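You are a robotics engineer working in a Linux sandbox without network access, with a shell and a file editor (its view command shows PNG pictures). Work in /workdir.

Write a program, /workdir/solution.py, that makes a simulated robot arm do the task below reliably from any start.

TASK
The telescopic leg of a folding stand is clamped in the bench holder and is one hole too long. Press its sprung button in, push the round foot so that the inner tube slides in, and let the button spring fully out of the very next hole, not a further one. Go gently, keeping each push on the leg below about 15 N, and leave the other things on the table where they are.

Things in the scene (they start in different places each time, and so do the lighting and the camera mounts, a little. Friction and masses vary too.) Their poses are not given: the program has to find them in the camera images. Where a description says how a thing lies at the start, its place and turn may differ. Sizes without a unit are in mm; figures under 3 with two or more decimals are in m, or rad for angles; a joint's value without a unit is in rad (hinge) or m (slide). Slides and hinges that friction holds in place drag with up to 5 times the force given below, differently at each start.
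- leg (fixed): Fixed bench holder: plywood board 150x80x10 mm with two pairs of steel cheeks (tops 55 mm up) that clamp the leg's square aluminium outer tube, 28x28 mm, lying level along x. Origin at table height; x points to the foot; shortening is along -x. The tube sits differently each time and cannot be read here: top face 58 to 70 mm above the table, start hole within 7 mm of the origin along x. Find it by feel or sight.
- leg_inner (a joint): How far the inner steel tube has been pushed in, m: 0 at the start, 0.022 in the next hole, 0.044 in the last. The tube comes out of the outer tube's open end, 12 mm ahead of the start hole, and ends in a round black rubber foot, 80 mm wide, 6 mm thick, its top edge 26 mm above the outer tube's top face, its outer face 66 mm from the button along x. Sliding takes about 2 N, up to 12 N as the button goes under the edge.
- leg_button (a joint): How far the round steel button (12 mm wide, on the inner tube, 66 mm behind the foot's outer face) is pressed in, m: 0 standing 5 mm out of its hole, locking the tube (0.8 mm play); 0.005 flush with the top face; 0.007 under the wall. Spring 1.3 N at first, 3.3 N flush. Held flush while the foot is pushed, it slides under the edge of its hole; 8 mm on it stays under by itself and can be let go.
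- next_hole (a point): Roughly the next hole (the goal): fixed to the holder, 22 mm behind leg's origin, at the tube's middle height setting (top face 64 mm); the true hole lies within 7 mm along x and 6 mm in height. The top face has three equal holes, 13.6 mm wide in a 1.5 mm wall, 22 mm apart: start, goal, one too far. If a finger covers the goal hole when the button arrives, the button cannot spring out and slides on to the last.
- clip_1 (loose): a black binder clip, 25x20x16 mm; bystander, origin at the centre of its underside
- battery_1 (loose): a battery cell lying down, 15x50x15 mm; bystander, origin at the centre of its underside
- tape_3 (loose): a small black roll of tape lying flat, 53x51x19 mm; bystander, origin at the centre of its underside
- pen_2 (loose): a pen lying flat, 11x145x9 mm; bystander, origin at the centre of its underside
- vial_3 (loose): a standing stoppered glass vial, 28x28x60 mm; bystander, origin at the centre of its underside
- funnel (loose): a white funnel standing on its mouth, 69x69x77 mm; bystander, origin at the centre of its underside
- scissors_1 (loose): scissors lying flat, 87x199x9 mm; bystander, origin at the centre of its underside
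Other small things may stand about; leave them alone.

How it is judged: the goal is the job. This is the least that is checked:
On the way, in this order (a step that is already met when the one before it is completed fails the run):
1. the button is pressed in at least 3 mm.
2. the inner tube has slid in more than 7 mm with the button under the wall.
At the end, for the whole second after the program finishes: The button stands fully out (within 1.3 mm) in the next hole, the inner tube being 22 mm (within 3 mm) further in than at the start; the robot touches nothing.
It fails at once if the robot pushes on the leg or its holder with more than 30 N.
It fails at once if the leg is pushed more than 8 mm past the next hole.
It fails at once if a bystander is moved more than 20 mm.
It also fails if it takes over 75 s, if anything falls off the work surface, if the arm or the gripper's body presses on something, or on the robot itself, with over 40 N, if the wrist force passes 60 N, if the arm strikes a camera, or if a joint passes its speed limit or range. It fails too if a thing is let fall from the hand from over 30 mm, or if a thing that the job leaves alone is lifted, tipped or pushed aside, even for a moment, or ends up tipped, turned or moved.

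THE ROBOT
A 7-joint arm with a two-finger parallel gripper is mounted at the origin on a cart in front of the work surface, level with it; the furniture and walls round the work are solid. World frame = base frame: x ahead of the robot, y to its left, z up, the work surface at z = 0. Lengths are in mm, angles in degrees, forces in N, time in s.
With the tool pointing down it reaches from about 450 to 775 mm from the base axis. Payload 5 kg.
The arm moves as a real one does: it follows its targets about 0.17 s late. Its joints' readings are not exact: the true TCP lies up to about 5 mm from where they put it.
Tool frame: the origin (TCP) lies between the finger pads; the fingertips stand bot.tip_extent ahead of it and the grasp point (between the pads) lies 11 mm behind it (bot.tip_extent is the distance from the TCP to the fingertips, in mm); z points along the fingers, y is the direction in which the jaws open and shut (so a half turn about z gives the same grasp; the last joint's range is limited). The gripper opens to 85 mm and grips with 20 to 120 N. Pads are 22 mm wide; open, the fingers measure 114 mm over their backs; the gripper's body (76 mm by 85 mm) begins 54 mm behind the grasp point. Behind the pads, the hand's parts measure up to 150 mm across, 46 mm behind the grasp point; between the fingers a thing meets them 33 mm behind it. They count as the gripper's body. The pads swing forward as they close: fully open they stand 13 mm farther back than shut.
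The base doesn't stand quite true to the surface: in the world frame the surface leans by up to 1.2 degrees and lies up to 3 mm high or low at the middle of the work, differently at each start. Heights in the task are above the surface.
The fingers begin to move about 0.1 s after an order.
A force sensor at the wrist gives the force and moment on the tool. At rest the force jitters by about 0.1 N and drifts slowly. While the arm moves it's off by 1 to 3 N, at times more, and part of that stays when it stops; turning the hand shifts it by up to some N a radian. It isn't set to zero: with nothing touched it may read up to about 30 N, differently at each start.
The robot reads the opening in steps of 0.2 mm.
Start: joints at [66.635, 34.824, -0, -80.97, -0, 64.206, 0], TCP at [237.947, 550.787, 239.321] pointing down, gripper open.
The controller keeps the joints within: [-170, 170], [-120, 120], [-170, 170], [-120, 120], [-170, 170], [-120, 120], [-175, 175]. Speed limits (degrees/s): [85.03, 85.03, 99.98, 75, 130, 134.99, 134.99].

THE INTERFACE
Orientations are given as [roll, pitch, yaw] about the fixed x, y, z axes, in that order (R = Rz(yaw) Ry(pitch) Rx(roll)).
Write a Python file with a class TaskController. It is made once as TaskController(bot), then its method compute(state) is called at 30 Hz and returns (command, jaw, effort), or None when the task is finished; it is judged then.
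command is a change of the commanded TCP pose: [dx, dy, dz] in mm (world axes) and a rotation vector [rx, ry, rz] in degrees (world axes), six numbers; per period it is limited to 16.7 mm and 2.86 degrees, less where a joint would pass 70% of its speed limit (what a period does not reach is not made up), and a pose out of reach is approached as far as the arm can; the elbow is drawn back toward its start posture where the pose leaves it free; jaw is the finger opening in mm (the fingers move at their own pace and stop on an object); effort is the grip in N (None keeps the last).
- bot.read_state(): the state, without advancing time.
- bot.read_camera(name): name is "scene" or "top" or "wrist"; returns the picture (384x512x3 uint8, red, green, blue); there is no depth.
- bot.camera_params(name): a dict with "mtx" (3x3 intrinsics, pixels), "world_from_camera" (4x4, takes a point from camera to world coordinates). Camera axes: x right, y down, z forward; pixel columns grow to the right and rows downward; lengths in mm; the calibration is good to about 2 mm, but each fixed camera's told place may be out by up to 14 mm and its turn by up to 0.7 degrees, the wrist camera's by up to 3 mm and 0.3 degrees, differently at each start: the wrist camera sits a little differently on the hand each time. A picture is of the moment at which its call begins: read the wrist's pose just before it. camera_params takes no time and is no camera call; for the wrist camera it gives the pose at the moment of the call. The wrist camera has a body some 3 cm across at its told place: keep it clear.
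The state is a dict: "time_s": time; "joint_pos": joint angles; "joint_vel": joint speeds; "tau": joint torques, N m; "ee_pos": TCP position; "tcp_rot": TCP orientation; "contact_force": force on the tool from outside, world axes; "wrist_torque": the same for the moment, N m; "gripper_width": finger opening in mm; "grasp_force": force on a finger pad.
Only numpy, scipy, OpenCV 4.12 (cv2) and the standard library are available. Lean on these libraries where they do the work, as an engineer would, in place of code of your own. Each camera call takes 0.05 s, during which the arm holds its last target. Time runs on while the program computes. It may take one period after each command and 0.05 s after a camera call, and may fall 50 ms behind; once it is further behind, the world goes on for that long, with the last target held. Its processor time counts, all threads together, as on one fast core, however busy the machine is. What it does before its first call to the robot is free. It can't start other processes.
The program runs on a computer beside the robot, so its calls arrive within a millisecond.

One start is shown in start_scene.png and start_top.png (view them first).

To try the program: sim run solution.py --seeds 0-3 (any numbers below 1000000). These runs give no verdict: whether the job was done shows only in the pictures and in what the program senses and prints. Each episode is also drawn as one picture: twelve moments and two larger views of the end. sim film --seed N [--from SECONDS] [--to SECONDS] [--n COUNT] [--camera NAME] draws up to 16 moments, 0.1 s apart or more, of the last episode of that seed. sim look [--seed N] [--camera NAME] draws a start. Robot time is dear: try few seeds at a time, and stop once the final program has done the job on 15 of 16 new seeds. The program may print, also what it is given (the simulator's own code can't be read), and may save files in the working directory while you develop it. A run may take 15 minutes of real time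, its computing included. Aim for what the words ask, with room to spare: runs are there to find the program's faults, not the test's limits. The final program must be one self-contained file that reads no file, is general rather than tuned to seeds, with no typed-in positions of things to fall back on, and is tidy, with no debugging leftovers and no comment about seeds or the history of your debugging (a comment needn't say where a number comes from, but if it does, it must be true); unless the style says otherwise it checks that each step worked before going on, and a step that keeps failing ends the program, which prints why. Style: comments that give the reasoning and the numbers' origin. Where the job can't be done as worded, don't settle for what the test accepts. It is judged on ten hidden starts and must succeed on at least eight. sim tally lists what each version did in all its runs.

View /workdir/start_scene.png

View /workdir/start_top.png

```bash
cd /workdir; ls -la; sim --help; sim run --help; sim look --help; sim film --help; nproc; python3 -V
```

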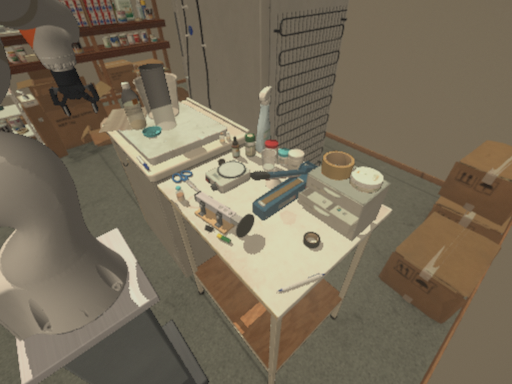

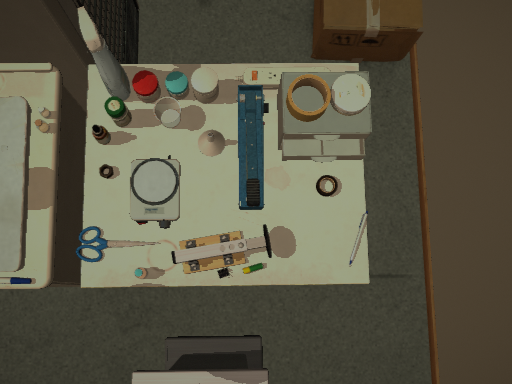

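```text
total 484
drwxr-xr-x  3 agent agent   4096 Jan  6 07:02 .
drwxr-xr-x 23 root  root    4096 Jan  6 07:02 ..
drwxr-xr-x  2 agent agent   4096 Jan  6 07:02 pics
-rw-r--r--  1 agent agent 256962 Jan  1  1970 start_scene.png
-rw-r--r--  1 agent agent 223752 Jan  1  1970 start_top.png
usage: sim [-h] {run,look,film,tally} ...

positional arguments:
  {run,look,film,tally}

options:
  -h, --help            show this help message and exit
usage: sim run [-h] [--seeds SEEDS] [--film] program

positional arguments:
  program

options:
  -h, --help     show this help message and exit
  --seeds SEEDS
  --film
usage: sim look [-h] [--seed SEED] [--camera CAMERA]

options:
  -h, --help       show this help message and exit
  --seed SEED
  --camera CAMERA
usage: sim film [-h] [--seed SEED] [--from START] [--to STOP] [--n N]
                [--camera CAMERA]

options:
  -h, --help       show this help message and exit
  --seed SEED
  --from START
  --to STOP
  --n N
  --camera CAMERA
4
Python 3.13.15
```

```bash
cd /workdir; for s in 0 1 2 3 4 5; do sim look --seed $s --camera top; done; sim look --seed 0 --camera wrist; sim look --seed 0; ls -la . pics; python3 -c "import cv2,scipy,matplotlib"
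```

```text
picture: /workdir/pics/look_1.png
picture: /workdir/pics/look_2.png
picture: /workdir/pics/look_3.png
picture: /workdir/pics/look_4.png
picture: /workdir/pics/look_5.png
picture: /workdir/pics/look_6.png
picture: /workdir/pics/look_7.png
picture: /workdir/pics/look_8.png
.:
total 484
drwxr-xr-x  3 agent agent   4096 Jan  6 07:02 .
drwxr-xr-x 23 root  root    4096 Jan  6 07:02 ..
drwxr-xr-x  2 agent agent   4096 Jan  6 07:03 pics
-rw-r--r--  1 agent agent 256962 Jan  1  1970 start_scene.png
-rw-r--r--  1 agent agent 223752 Jan  1  1970 start_top.png

pics:
total 1844
drwxr-xr-x 2 agent agent   4096 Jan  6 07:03 .
drwxr-xr-x 3 agent agent   4096 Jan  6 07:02 ..
-rw-r--r-- 1 agent agent 226478 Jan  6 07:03 look_1.png
-rw-r--r-- 1 agent agent 227089 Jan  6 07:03 look_2.png
-rw-r--r-- 1 agent agent 230144 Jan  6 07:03 look_3.png
-rw-r--r-- 1 agent agent 230572 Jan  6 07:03 look_4.png
-rw-r--r-- 1 agent agent 228358 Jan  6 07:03 look_5.png
-rw-r--r-- 1 agent agent 230935 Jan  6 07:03 look_6.png
-rw-r--r-- 1 agent agent 229510 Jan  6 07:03 look_7.png
-rw-r--r-- 1 agent agent 254990 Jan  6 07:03 look_8.png
Traceback (most recent call last):
  File "<string>", line 1, in <module>
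    import cv2,scipy,matplotlib
ModuleNotFoundError: No module named 'matplotlib'
```

```bash
cd /workdir; python3 -c "
import cv2,numpy as np
im=[cv2.imread(f'pics/look_{i}.png') for i in range(1,9)]
print([i.shape for i in im])
cv2.imwrite('pics/m.png',np.vstack([np.hstack(im[0:3]),np.hstack(im[3:6]),np.hstack(im[6:8]+[im[7]*0])]))"
```

View /workdir/pics/m.png

```text
[(384, 512, 3), (384, 512, 3), (384, 512, 3), (384, 512, 3), (384, 512, 3), (384, 512, 3), (384, 512, 3), (384, 512, 3)]
```

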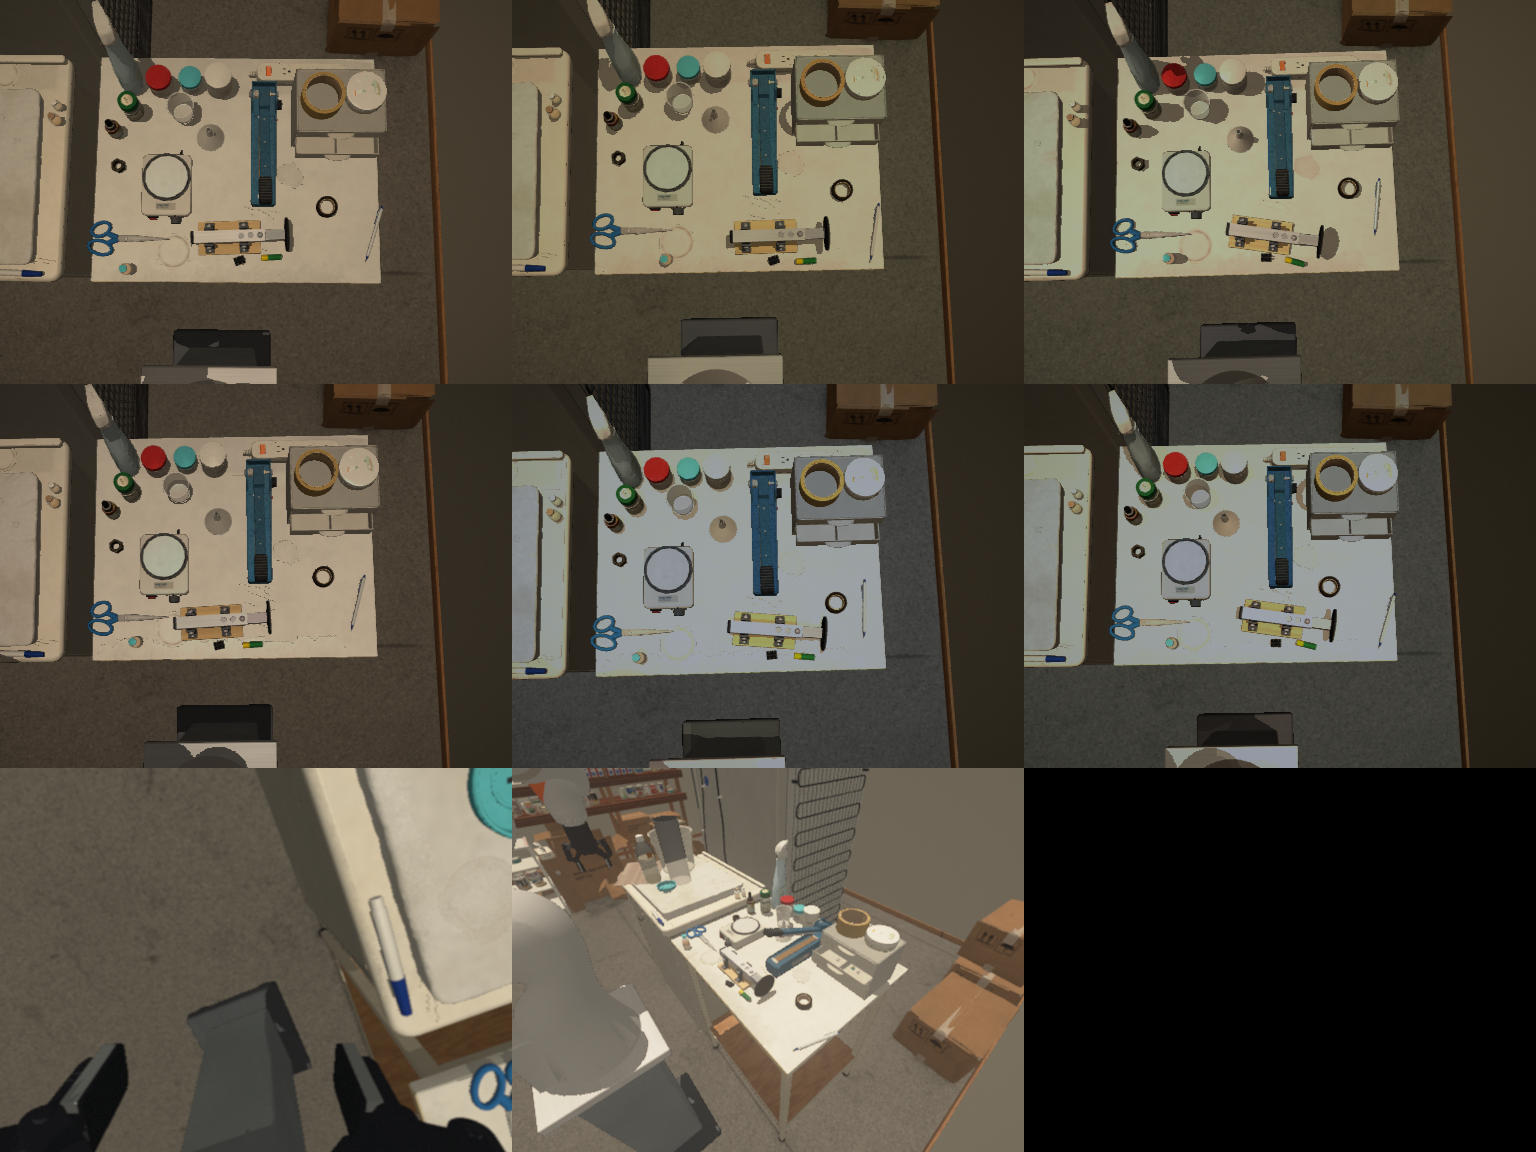

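```bash
cd /workdir; mkdir -p dev; cat > dev/p0.py <<'E'
import numpy as np, pickle
np.set_printoptions(precision=3,suppress=True)
class TaskController:
    def __init__(s,bot):
        s.b=bot
    def compute(s,st):
        print(st, s.b.tip_extent, [a for a in dir(s.b) if a[0]!='_'])
        d={}
        for c in ('top','scene','wrist'):
            print(c,s.b.camera_params(c)); d[c]=(s.b.read_camera(c),s.b.camera_params(c))
        pickle.dump((st,d),open('/workdir/dev/p0.pkl','wb'))
        return None
E
sim run dev/p0.py --seeds 0; ls dev
python3 -c "
import cv2,numpy as np
a=cv2.imread('pics/look_8.png')[120:300,150:390];b=cv2.imread('pics/look_1.png')[150:330,120:360]
cv2.imwrite('pics/m.png',cv2.resize(np.hstack([a,b]),None,fx=3.5,fy=3.5,interpolation=cv2.INTER_CUBIC))"
```

View /workdir/pics/m.png

```text
seed 0: ran (1.45 s)
  peaks (forces smoothed over 0.04 s; joint_speed as a share of its limit): {'wrist_N': 0.02, 'joint_speed': 0.0}
  printed:
    {'time_s': 0.0, 'joint_pos': array([ 66.635,  34.824,   0.001, -80.97 ,  -0.   ,  64.205,   0.   ]), 'joint_vel': array([-0.161, -0.075, -0.141, -0.013,  0.072,  0.254,  0.026]), 'tau': array([ -0.305, -58.688,  -0.599,  23.802,  -0.653,   0.007,   0.011]), 'ee_pos': array([237.948, 550.793, 239.323]), 'tcp_rot': array([-180.   ,   -0.001,   66.635]), 'contact_force': array([  8.884,  17.276, -28.95 ]), 'wrist_torque': array([ 0.404, -0.52 , -0.188]), 'grasp_force': 0.0, 'gripper_width': 85.44} 8.0 ['IKError', 'camera_params', 'read_camera', 'read_state', 'tip_extent']
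    top {'mtx': array([[563.629,   0.   , 245.378],
           [  0.   , 563.629, 194.531],
           [  0.   ,   0.   ,   1.   ]]), 'world_from_camera': array([[  -0.003,   -0.989,    0.148,  361.234],
           [  -1.   ,    0.004,    0.009,  -96.133],
           [  -0.01 ,   -0.148,   -0.989, 1376.297],
           [   0.   ,    0.   ,    0.   ,    1.   ]])}
    scene {'mtx': array([[254.793,   0.   , 254.884],
           [  0.   , 254.793, 191.055],
           [  0.   ,   0.   ,   1.   ]]), 'world_from_camera': array([[   0.771,   -0.449,    0.452,  147.204],
           [  -0.636,   -0.5  ,    0.588, -607.728],
           [  -0.039,   -0.741,   -0.671,  637.244],
           [   0.   ,    0.   ,    0.   ,    1.   ]])}
    wrist {'mtx': array([[362.752,   0.   , 256.171],
           [  0.   , 362.752, 197.536],
           [  0.   ,   0.   ,   1.   ]]), 'world_from_camera': array([[  0.918,  -0.374,  -0.131, 282.707],
           [ -0.396,  -0.867,  -0.302, 625.063],
           [ -0.   ,   0.329,  -0.944, 373.311],
           [  0.   ,   0.   ,   0.   ,   1.   ]])}
1 run
p0.pkl
p0.py
```

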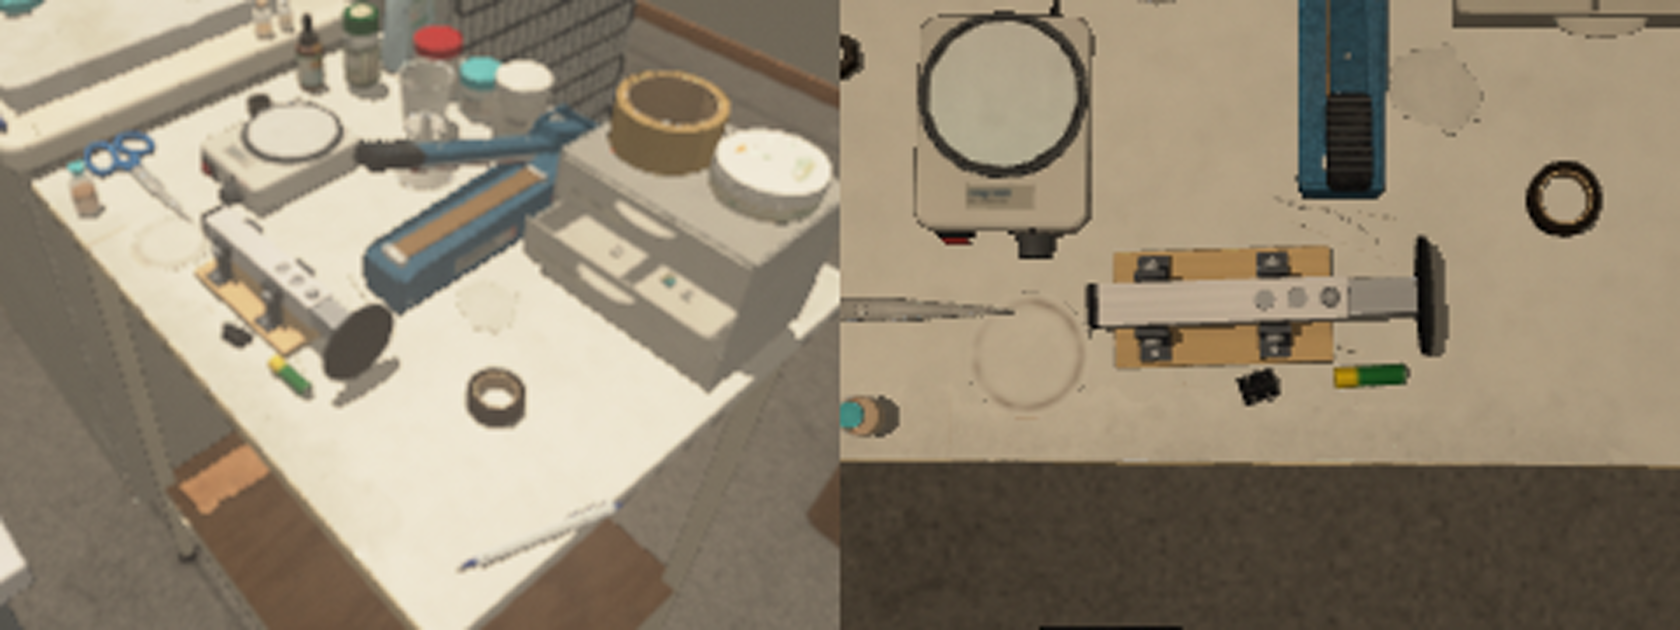

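```bash
cd /workdir; cat > dev/t.py <<'E'
import pickle,numpy as np
np.set_printoptions(precision=1,suppress=True)
st,d=pickle.load(open('dev/p0.pkl','rb'))
def ray(c,u,v):
    p=d[c][1];T=p['world_from_camera'];r=T[:3,:3]@np.linalg.solve(p['mtx'],[u,v,1]);return T[:3,3],r/np.linalg.norm(r)
def tri(a,b):
    A=0;B=0
    for o,r in (ray('top',*a),ray('scene',*b)):
        M=np.eye(3)-np.outer(r,r);A=A+M;B=B+M@o
    return np.linalg.solve(A,B)
T=lambda u,v:(120+(u-840)/3.5,150+v/3.5)
S=lambda u,v:(150+u/3.5,120+v/3.5)
print('handle',tri(T(1350,188),S(357,152)))
print('button',tri(T(1330,297),S(313,294)))
print('foot',tri(T(1435,297),S(358,342)))
print('tape',tri(T(1564,198),S(497,390)))
print('sealer',tri(T(1340,195),S(378,270)))
from scipy.spatial.transform import Rotation as R
Rt=R.from_euler('xyz',st['tcp_rot'],degrees=True).as_matrix()
W=d['wrist'][1]['world_from_camera']
np.set_printoptions(precision=3)
print(Rt.T@(W[:3,3]-st['ee_pos']),Rt.T@W[:3,:3])
E
python3 dev/t.py
```

```text
handle [ 515.1 -126.6  199.2]
button [ 461.1 -117.1   60.3]
foot [ 459.8 -186.6   54.4]
tape [ 534.1 -281.4   14.8]
sealer [ 531.4 -124.7   51.2]
[  85.933   11.633 -133.987] [[ 0.    -0.944 -0.329]
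 [ 1.     0.    -0.   ]
 [ 0.    -0.329  0.944]]
```

```bash
cd /workdir; cat > dev/base.py <<'E'
import cv2
import numpy as np
from scipy.spatial.transform import Rotation

DT = 1 / 30
TOP_NOMINAL = 64.0

def axes(yaw):
    c, s = np.cos(np.radians(yaw)), np.sin(np.radians(yaw))
    return np.array([c, s, 0.0]), np.array([-s, c, 0.0])

def rectify(image, cam, origin, yaw, xs, ys):
    ex, ey = axes(yaw)
    step = xs[1] - xs[0]
    corner = origin + xs[0] * ex + ys[0] * ey
    world_from_px = np.vstack([np.column_stack([ex * step, ey * step, corner]), [0, 0, 1]])
    H = cam["mtx"] @ np.linalg.inv(cam["world_from_camera"])[:3] @ world_from_px
    return cv2.warpPerspective(image, H, (len(xs), len(ys)), flags=cv2.INTER_LINEAR | cv2.WARP_INVERSE_MAP,
                               borderMode=cv2.BORDER_REPLICATE)

def features(image):
    rgb = image.astype(np.float32) + 8
    grey = np.log(rgb.mean(axis=2))
    yellow = np.log(rgb[..., :2].mean(axis=2) / rgb[..., 2])
    return grey, yellow

def leg_template(step):
    x, y = np.meshgrid(np.arange(-171, 85, step), np.arange(-51, 52, step))
    box = lambda x0, x1, w: (x >= x0) & (x <= x1) & (abs(y) <= w)
    grey, yellow = np.ones(x.shape, np.float32), np.zeros(x.shape, np.float32)
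    for region, g, c in [(box(-148, 2, 40), .8, 1), (box(-130, -108, 32), .3, 0), (box(-50, -28, 32), .3, 0),
                         (box(-160, -155, 14), .1, 0), (box(-155, 12, 14), 1, 0), (box(12, 60, 12), .8, 0), (box(59, 68, 40), 0, 0)]:
        grey[region], yellow[region] = g, c
    return grey, yellow, np.array([x[0, 0], y[0, 0]])

def find_leg_from_above(image, cam):
    step = 3.0
    *templates, first = leg_template(step)
    centre = np.array([600.0, 0.0, TOP_NOMINAL])
    grid = np.arange(-540, 541, step)
    feats = features(image)
    best = (-1,)
    for yaw in np.arange(-180, 180, 4.0):
        score = sum(cv2.matchTemplate(rectify(f, cam, centre, yaw, grid, grid), t, cv2.TM_CCOEFF_NORMED)
                    for f, t in zip(feats, templates)) / 2
        _, peak, _, (i, j) = cv2.minMaxLoc(score)
        if peak > best[0]:
            ex, ey = axes(yaw)
            best = (peak, centre + (grid[i] - first[0]) * ex + (grid[j] - first[1]) * ey, yaw)
    return best
E
cat > dev/t2.py <<'E'
import sys,pickle,time;sys.path.insert(0,'dev')
from base import *
st,d=pickle.load(open('dev/p0.pkl','rb'))
for f in [f'pics/look_{i}.png' for i in range(1,7)]+['start_top.png']:
    t=time.process_time();print(find_leg_from_above(cv2.imread(f)[...,::-1],d['top'][1]),time.process_time()-t)
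E
python3 dev/t2.py
```

```text
(0.7034819722175598, array([ 462.95973752, -115.85321083,   64.        ]), np.float64(-88.0)) 0.917389969
(0.7322129607200623, array([ 465.15840582, -178.81483294,   64.        ]), np.float64(-88.0)) 0.8477072660000002
(0.6584144234657288, array([ 458.6973863 , -138.99126362,   64.        ]), np.float64(-96.0)) 0.7959041070000001
(0.788241446018219, array([461.49395866, -73.8787961 ,  64.        ]), np.float64(-88.0)) 0.8213004240000004
(0.7308312654495239, array([ 437.81312158, -174.44602738,   64.        ]), np.float64(-92.0)) 0.7882341839999993
(0.6482762098312378, array([ 458.54509809, -169.14050587,   64.        ]), np.float64(-96.0)) 0.7932957479999994
(0.7047420740127563, array([439.41204223, -74.01018727,  64.        ]), np.float64(-80.0)) 0.775352432
```

```bash
cd /workdir; cat > dev/p1_tail.py <<'E'
import pickle, time
np.set_printoptions(precision=2,suppress=True)
def smooth(u): return u*u*(3-2*u)
class TaskController:
    def __init__(s,bot):
        s.bot=bot; s.g=s.run(); s.jaw=85; s.shots=[]; s.log=[]
    def compute(s,st):
        s.st=st
        s.log.append(np.r_[st['time_s'],st['ee_pos'],st['contact_force'],st['joint_pos']])
        c=next(s.g,None)
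        return None if c is None else (c,s.jaw,40)
    def wait(s,t):
        for _ in range(round(t/DT)): yield np.zeros(6)
    def move(s,p,T):
        d=p-s.st['ee_pos']; n=round(T/DT)
        for k in np.diff(smooth(np.linspace(0,1,n+1))): yield np.r_[d*k,0,0,0]
        yield from s.wait(.5)
    def shot(s):
        st=s.bot.read_state(); c=s.bot.camera_params('wrist'); s.shots.append((s.bot.read_camera('wrist'),c,st))
        print(st['time_s'],st['ee_pos'],st['tcp_rot'],st['joint_pos'],st['contact_force'],st['gripper_width'])
    def run(s):
        top=(s.bot.read_camera('top'),s.bot.camera_params('top')); sc=(s.bot.read_camera('scene'),s.bot.camera_params('scene'))
        score,b,yaw=find_leg_from_above(*top); print(score,b,yaw)
        ex,ey=axes(yaw)
        p0=s.st['ee_pos']; p1=b+30*ex; p1[2]=290
        u=smooth(np.linspace(0,1,181))
        r=np.interp(u,[0,1],[np.hypot(*p0[:2]),np.hypot(*p1[:2])]); a=np.interp(u,[0,1],[np.arctan2(p0[1],p0[0]),np.arctan2(p1[1],p1[0])])
        z=p0[2]+(p1[2]-p0[2])*smooth(np.minimum(1,np.linspace(0,3,181)))
        P=np.c_[r*np.cos(a),r*np.sin(a),z]
        dy=(yaw-90)-s.st['tcp_rot'][2]
        for dp,du in zip(np.diff(P,axis=0),np.diff(u)): yield np.r_[dp,0,0,dy*du]
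        yield from s.wait(.6); s.shot()
        yield from s.move(p1+[0,0,0]-80*ex,1.5); s.shot()
        yield from s.move(p1+[0,0,0]+60*ex,1.5); s.shot()
        yield from s.move(p1+[-40,0,0],1.5); s.shot()
        yield from s.move(p1+[-40,0,-100],1.5); s.shot()
        yield from s.move(p1+[-30,0,-150],1.5); s.shot()
        s.jaw=62
        yield from s.move(p1+[-30,0,-150]-70*ex,1.5); s.shot()
        s.jaw=0
        yield from s.wait(1); s.shot()
        pickle.dump((top,sc,s.shots,np.array(s.log),(b,yaw)),open('/workdir/dev/p1_%d.pkl'%int(time.time()*10%1e6),'wb'))
E
cat dev/base.py dev/p1_tail.py > dev/p1.py; sim run dev/p1.py --seeds 1; ls dev pics
python3 -c "
import cv2,numpy as np,pickle,glob
d=pickle.load(open(glob.glob('dev/p1_*.pkl')[0],'rb'))
im=[s[0][...,::-1] for s in d[2]]+[d[1][0][...,::-1]]
cv2.imwrite('pics/m.png',np.vstack([np.hstack(im[0:3]),np.hstack(im[3:6]),np.hstack(im[6:9])]))"
```

View /workdir/pics/m.png

```text
seed 1: ran (22.12 s, 0.72 s of it while the program computed)
  peaks (forces smoothed over 0.04 s; joint_speed as a share of its limit): {'wrist_N': 0.62, 'joint_speed': 0.26}
  printed:
    0.7448957562446594 [ 423.29 -183.28   64.  ] -88.0
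    7.425 [ 424.34 -213.25  289.99] [ 180.   -0. -178.] [  -7.68   17.53  -23.17 -100.61    7.62   63.4   144.7 ] [  2.69 -14.92  -7.41] 84.96000000000001
    9.475 [ 421.55 -133.34  290.01] [-180.    0. -178.] [  -8.67   12.48  -10.22 -105.87    2.49   61.86  158.17] [  2.63 -15.09  -7.3 ] 84.96000000000001
    11.525 [ 426.43 -273.17  290.  ] [-180.    0. -178.] [-26.14  20.44  -8.28 -95.28   3.2   64.51 142.72] [  2.68 -15.02  -7.52] 84.96000000000001
    13.575 [ 384.35 -213.3   290.01] [ 180.    0. -178.] [ -25.84   12.01   -3.65 -106.28    0.86   61.74  148.18] [  2.7  -14.93  -7.23] 84.96000000000001
    15.625 [ 384.33 -213.25  190.02] [-180.    0. -178.] [ -27.     20.42   -2.41 -112.48    1.15   47.12  147.96] [  2.68 -14.98  -7.53] 84.96000000000001
    17.675 [ 394.32 -213.28  139.99] [-180.    0. -178.] [ -27.11   26.65   -1.58 -112.82    1.09   40.54  148.65] [  2.53 -14.91  -7.36] 84.96000000000001
    19.725 [ 391.91 -143.3   139.99] [-180.    0. -178.] [ -19.55   23.67   -0.64 -117.89    0.41   38.44  157.55] [  2.64 -15.16  -7.58] 61.92
    20.775 [ 391.9  -143.28  139.99] [ 180.    0. -178.] [ -19.55   23.67   -0.63 -117.89    0.41   38.44  157.55] [  2.67 -15.23  -7.53] 0.0
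seed 1 drawn, picture: /workdir/pics/film_2_1.png
1 run
dev:
base.py
p0.pkl
p0.py
p1.py
p1_191668.pkl
p1_tail.py
t.py
t2.py

pics:
film_2_1.png
look_1.png
look_2.png
look_3.png
look_4.png
look_5.png
look_6.png
look_7.png
look_8.png
m.png
```

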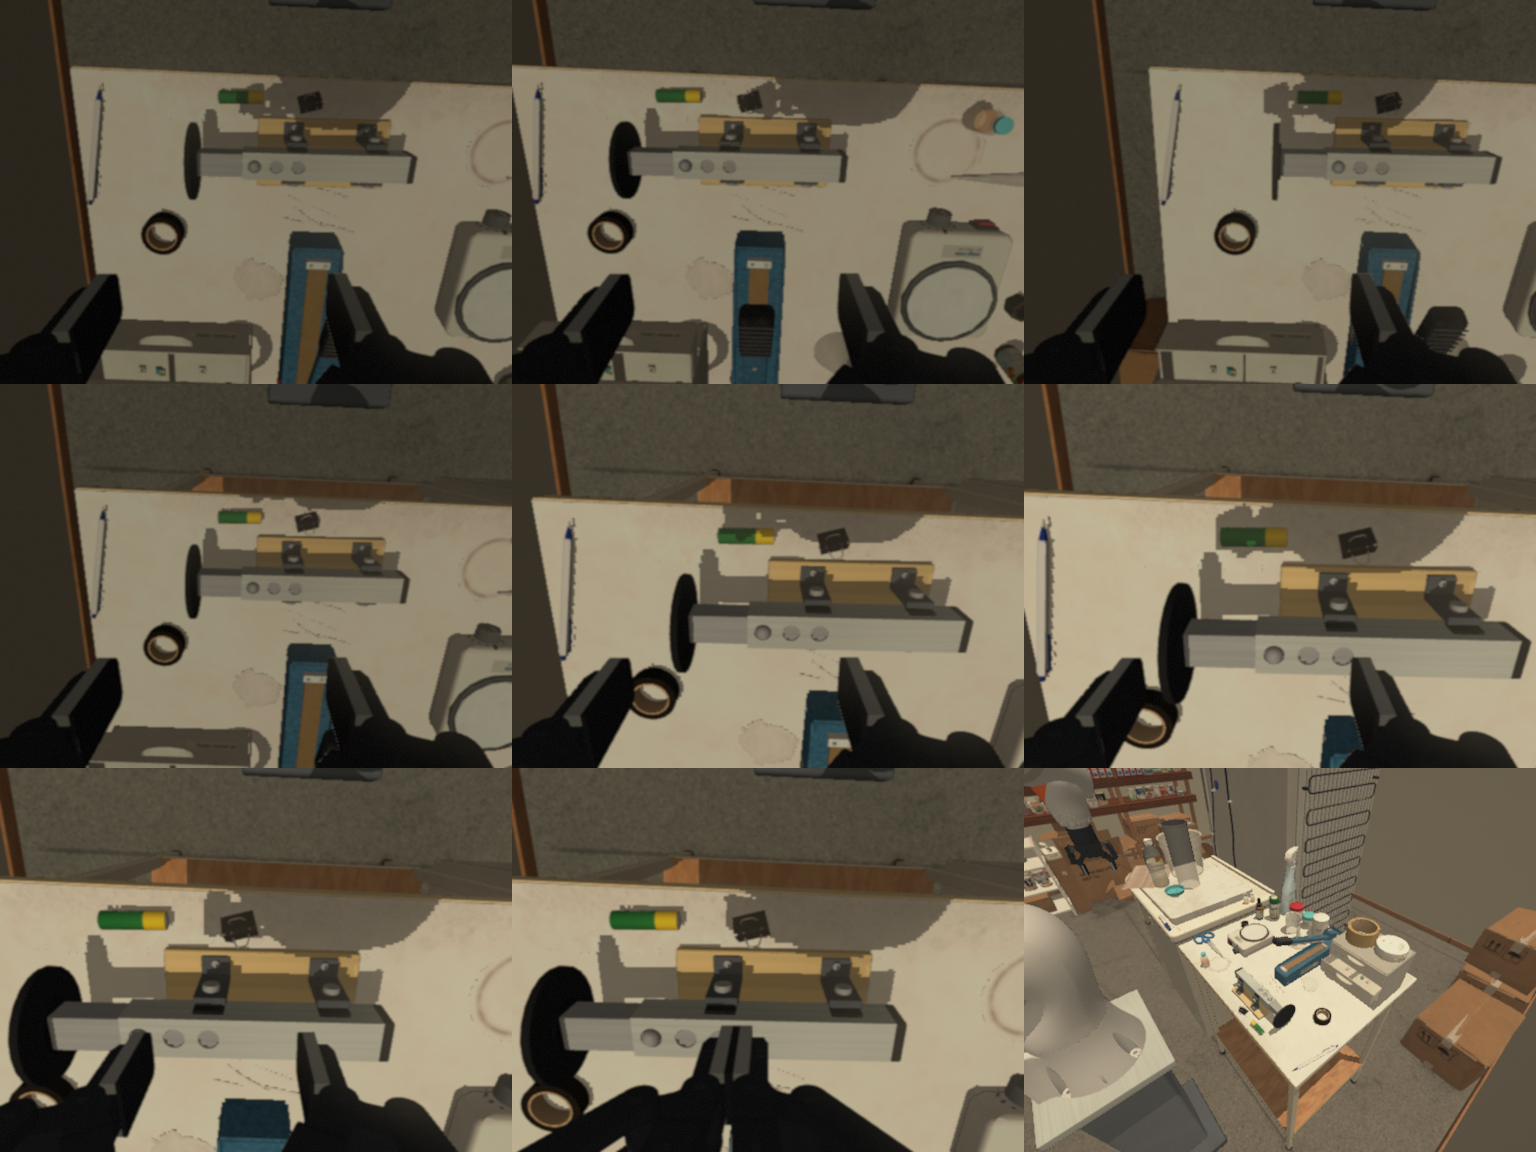

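```bash
cd /workdir; cat > dev/t3.py <<'E'
import sys,pickle,glob;sys.path.insert(0,'dev')
from base import *
np.set_printoptions(precision=1,suppress=True)
top,sc,shots,log,(b,yaw)=pickle.load(open(glob.glob('dev/p1_*.pkl')[0],'rb'))
def tri(obs):
    A=0;B=0
    for i,u,v in obs:
        p=shots[i][1];T=p['world_from_camera'];r=T[:3,:3]@np.linalg.solve(p['mtx'],[u,v,1]);r/=np.linalg.norm(r)
        M=np.eye(3)-np.outer(r,r);A=A+M;B=B+M@T[:3,3]
    return np.linalg.solve(A,B)
print('handle',tri([(1,245,306),(2,426,308)]))
h=tri([(0,276,167),(1,195,166),(2,336,168),(3,274,204),(4,279,249),(5,284,272),(7,173,271)]);print(h)
ex,ey=axes(yaw)
xs=np.arange(-170,80,.5);ys=np.arange(-45,45,.5)
ims=[rectify(s[0],s[1],h+22*ex,yaw,xs,ys)[...,::-1] for s in shots]
cv2.imwrite('pics/m.png',cv2.resize(np.vstack([np.hstack(ims[i:i+2]) for i in range(0,8,2)]),None,fx=1.6,fy=1.6))
E
python3 dev/t3.py
```

View /workdir/pics/m.png

```text
handle [ 507.7 -127.4  186.9]
[ 427.  -182.4   73.1]
```

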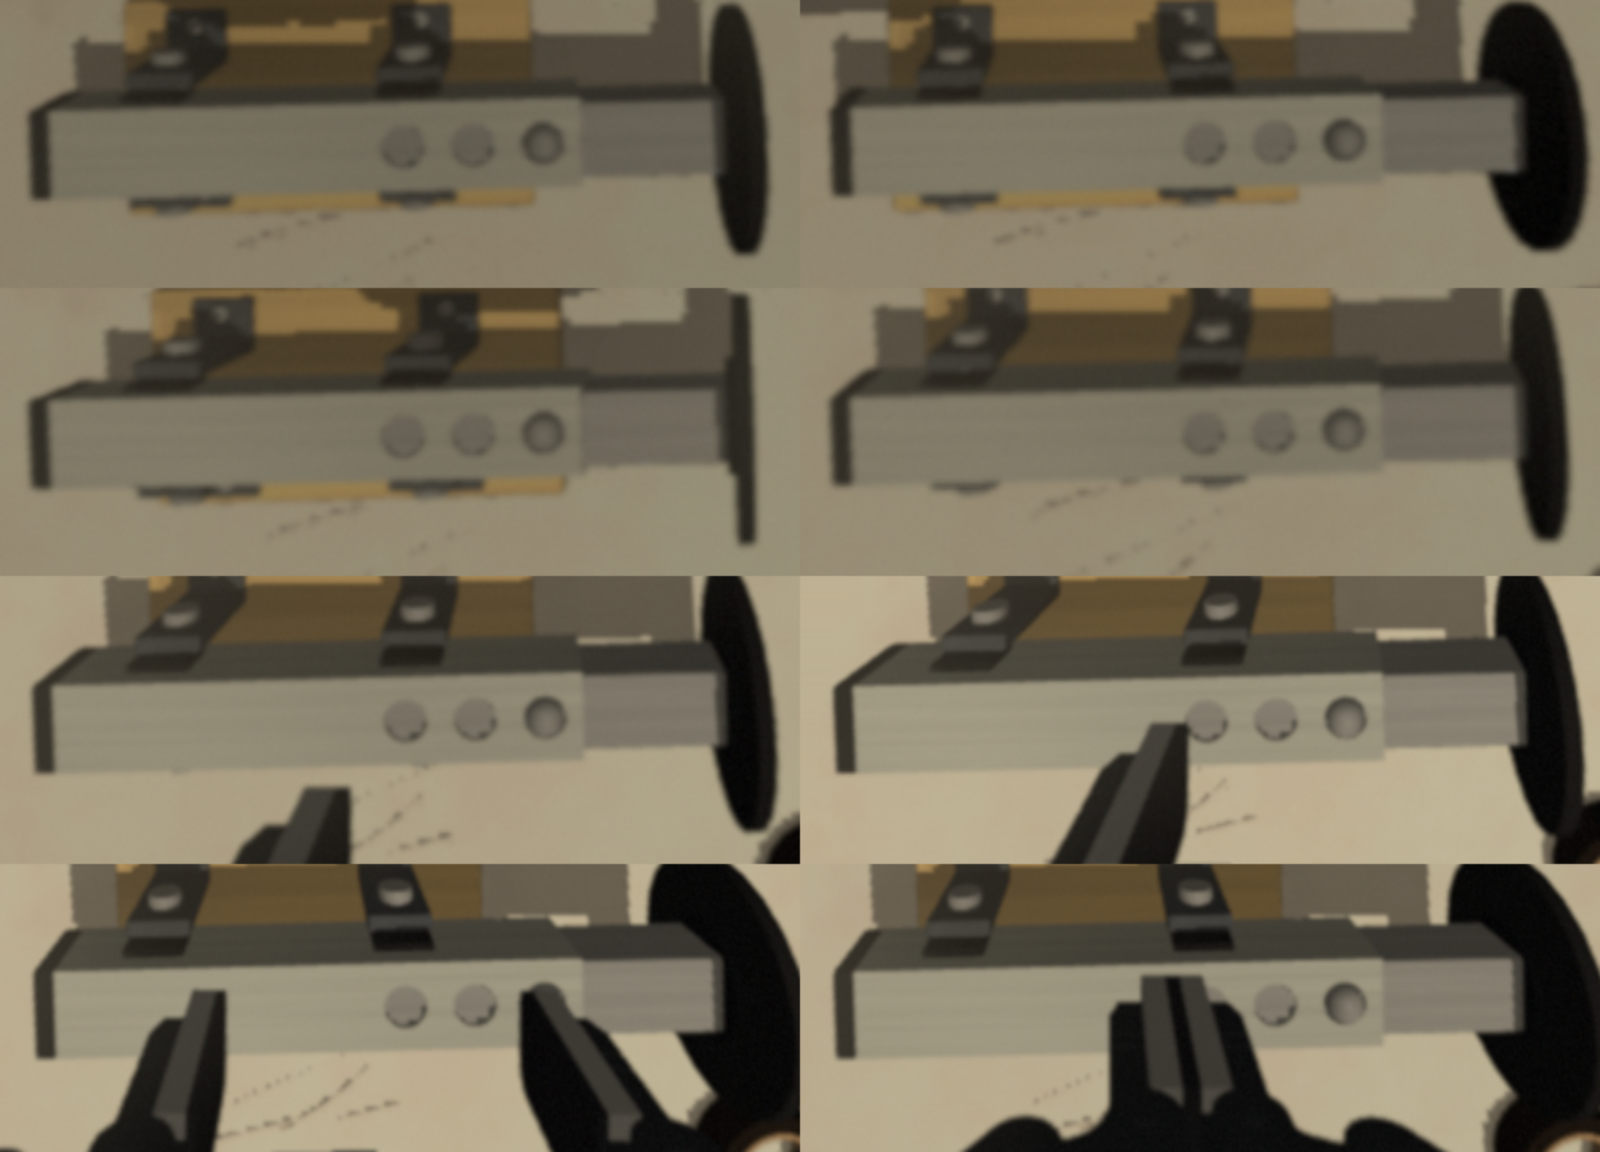

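```bash
cd /workdir; python3 -c "
import pickle,glob,numpy as np
np.set_printoptions(precision=2,suppress=True,linewidth=200)
log=pickle.load(open(glob.glob('dev/p1_*.pkl')[0],'rb'))[3]
print(log[::6,:7])"
```

```text
[[   0.    237.95  550.79  239.32    2.63  -16.33   -7.46]
 [   1.02  238.45  550.47  239.59    2.13  -16.26   -7.45]
 [   1.23  242.57  548.    241.65    1.8   -15.87   -7.33]
 [   1.43  251.51  542.49  245.87    3.92  -15.34   -8.23]
 [   1.62  264.95  533.78  251.75    1.7   -14.99   -8.43]
 [   1.82  282.24  521.78  258.73    2.8   -15.11   -5.85]
 [   2.02  302.69  506.36  266.21    1.83  -16.1    -8.07]
 [   2.23  325.52  487.4   273.55    4.61  -14.93   -7.98]
 [   2.42  349.86  464.82  280.16    1.77  -16.92   -7.22]
 [   2.62  374.9   438.61  285.43    2.38  -15.27   -5.71]
 [   2.83  399.81  408.86  288.74    1.6   -16.49   -6.39]
 [   3.02  423.77  375.79  289.82    2.04  -17.09   -7.66]
 [   3.23  446.05  339.67  289.96    3.4   -15.41   -8.98]
 [   3.42  465.98  300.95  289.98    3.88  -15.3    -6.95]
 [   3.62  483.02  260.15  289.99    2.19  -16.13   -9.8 ]
 [   3.83  496.75  217.89  290.      2.05  -16.03   -8.09]
 [   4.03  506.89  174.79  289.99   -0.25  -14.57   -8.4 ]
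 [   4.22  513.36  131.59  290.      2.33  -16.4    -8.46]
 [   4.42  516.19   88.97  290.      1.69  -16.62   -5.77]
 [   4.62  515.57   47.57  290.01    4.21  -15.27   -7.12]
 [   4.83  511.83    8.02  290.02    2.01  -14.38   -8.28]
 [   5.03  505.43  -29.16  290.01    1.55  -16.01   -7.22]
 [   5.22  496.88  -63.55  290.01    2.41  -13.39   -7.21]
 [   5.42  486.8   -94.74  290.01    2.    -15.39   -8.98]
 [   5.62  475.81 -122.53  290.02    1.43  -14.03   -7.36]
 [   5.83  464.57 -146.73  290.01    1.63  -14.36   -7.79]
 [   6.03  453.73 -167.23  290.01    2.72  -15.11   -7.13]
 [   6.22  443.87 -184.01  290.01    2.03  -13.66   -6.92]
 [   6.42  435.59 -197.    290.      3.44  -14.09   -7.06]
 [   6.62  429.38 -206.16  290.      2.94  -15.01   -7.76]
 [   6.83  425.67 -211.41  289.99    2.39  -14.7    -8.13]
 [   7.03  424.51 -213.01  289.99    2.83  -14.83   -7.32]
 [   7.22  424.35 -213.23  289.98    2.82  -14.97   -7.51]
 [   7.42  424.34 -213.25  289.99    2.69  -14.92   -7.41]
 [   7.67  424.3  -212.49  289.99    2.93  -15.73   -7.41]
 [   7.88  424.11 -206.94  289.98    2.62  -15.05   -7.64]
 [   8.07  423.77 -196.02  289.98    1.62  -14.56   -6.95]
 [   8.28  423.29 -181.68  290.      1.98  -15.04   -7.08]
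 [   8.47  422.76 -166.1   290.      2.91  -14.72   -8.32]
 [   8.68  422.26 -151.55  290.01    2.24  -15.1    -8.28]
 [   8.88  421.84 -140.32  290.02    2.41  -15.07   -7.32]
 [   9.07  421.61 -134.6   290.01    2.59  -14.97   -7.58]
 [   9.28  421.56 -133.47  290.01    2.63  -14.99   -7.39]
 [   9.47  421.55 -133.34  290.01    2.63  -15.09   -7.3 ]
 [   9.72  421.59 -134.66  290.02    2.83  -14.67   -7.42]
 [   9.93  421.98 -144.38  290.02    2.28  -14.18   -7.78]
 [  10.12  422.75 -163.38  290.04    3.31  -14.66   -6.77]
 [  10.32  423.7  -188.45  290.03    3.76  -15.97   -6.86]
 [  10.53  424.67 -215.71  290.05    2.72  -16.15   -7.52]
 [  10.72  425.54 -241.15  290.04    2.22  -15.09   -7.84]
 [  10.93  426.11 -260.9   290.02    3.03  -15.25   -7.23]
 [  11.12  426.36 -270.94  289.99    2.66  -15.1    -7.78]
 [  11.32  426.42 -272.92  289.99    2.61  -14.85   -7.48]
 [  11.53  426.43 -273.17  290.      2.68  -15.02   -7.52]
 [  11.78  426.02 -272.62  289.99    2.84  -15.08   -7.62]
 [  11.97  423.09 -268.45  289.99    3.18  -16.41   -7.01]
 [  12.18  417.38 -260.29  290.01    2.47  -14.83   -7.28]
 [  12.38  409.85 -249.53  290.03    2.56  -15.63   -7.69]
 [  12.57  401.65 -237.85  290.04    2.95  -14.73   -6.78]
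 [  12.78  393.99 -226.96  290.04    2.23  -15.29   -6.69]
 [  12.97  388.07 -218.53  290.04    2.9   -14.75   -6.74]
 [  13.18  385.01 -214.3   290.03    2.44  -14.51   -7.12]
 [  13.38  384.43 -213.41  290.01    2.73  -14.77   -7.28]
 [  13.57  384.35 -213.3   290.01    2.7   -14.93   -7.23]
 [  13.82  384.36 -213.31  289.04    3.25  -15.02   -7.61]
 [  14.03  384.4  -213.32  282.09    2.37  -15.21   -7.27]
 [  14.22  384.42 -213.33  268.47    2.16  -15.12   -5.46]
 [  14.43  384.44 -213.33  250.5     2.81  -14.89   -7.33]
 [  14.62  384.44 -213.32  231.01    2.93  -14.21   -6.91]
 [  14.82  384.41 -213.3   212.82    3.05  -15.22   -7.43]
 [  15.03  384.37 -213.28  198.78    2.71  -15.88   -7.72]
 [  15.22  384.29 -213.24  191.61    2.59  -14.93   -8.09]
 [  15.43  384.31 -213.26  190.2     2.74  -15.08   -7.28]
 [  15.62  384.33 -213.25  190.02    2.68  -14.98   -7.53]
 [  15.88  384.45 -213.23  189.52    2.33  -15.14   -7.31]
 [  16.07  385.14 -213.27  186.05    2.02  -15.57   -7.62]
 [  16.27  386.51 -213.27  179.23    2.69  -14.13   -7.38]
 [  16.48  388.31 -213.26  170.26    2.01  -14.8    -7.97]
 [  16.68  390.25 -213.27  160.51    2.4   -15.04   -6.96]
 [  16.88  392.06 -213.27  151.41    2.47  -14.57   -7.7 ]
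 [  17.07  393.44 -213.28  144.37    2.51  -14.98   -7.78]
 [  17.27  394.16 -213.25  140.79    2.48  -14.99   -7.54]
 [  17.48  394.3  -213.25  140.07    2.71  -14.85   -7.4 ]
 [  17.68  394.32 -213.28  139.99    2.53  -14.91   -7.36]
 [  17.93  394.32 -212.58  139.98    2.76  -14.94   -7.35]
 [  18.12  394.15 -207.73  139.97    2.76  -15.44   -7.15]
 [  18.32  393.85 -198.19  139.98    3.04  -14.86   -7.28]
 [  18.52  393.43 -185.62  139.98    2.    -14.9    -6.62]
 [  18.73  392.97 -171.98  139.99    2.9   -16.1    -7.02]
 [  18.93  392.52 -159.24  139.99    2.65  -14.87   -7.12]
 [  19.12  392.21 -149.43  140.02    2.42  -15.59   -8.  ]
 [  19.32  391.97 -144.41  139.99    2.84  -15.15   -7.45]
 [  19.52  391.91 -143.43  139.99    2.79  -15.33   -7.59]
 [  19.73  391.91 -143.3   139.99    2.64  -15.16   -7.58]
 [  19.98  391.91 -143.29  139.99    2.66  -15.27   -7.67]
 [  20.18  391.9  -143.27  139.99    2.6   -15.17   -7.57]
 [  20.38  391.9  -143.28  139.99    2.62  -15.33   -7.46]
 [  20.57  391.91 -143.28  139.99    2.62  -15.23   -7.51]
 [  20.77  391.9  -143.28  139.99    2.67  -15.23   -7.53]]
```

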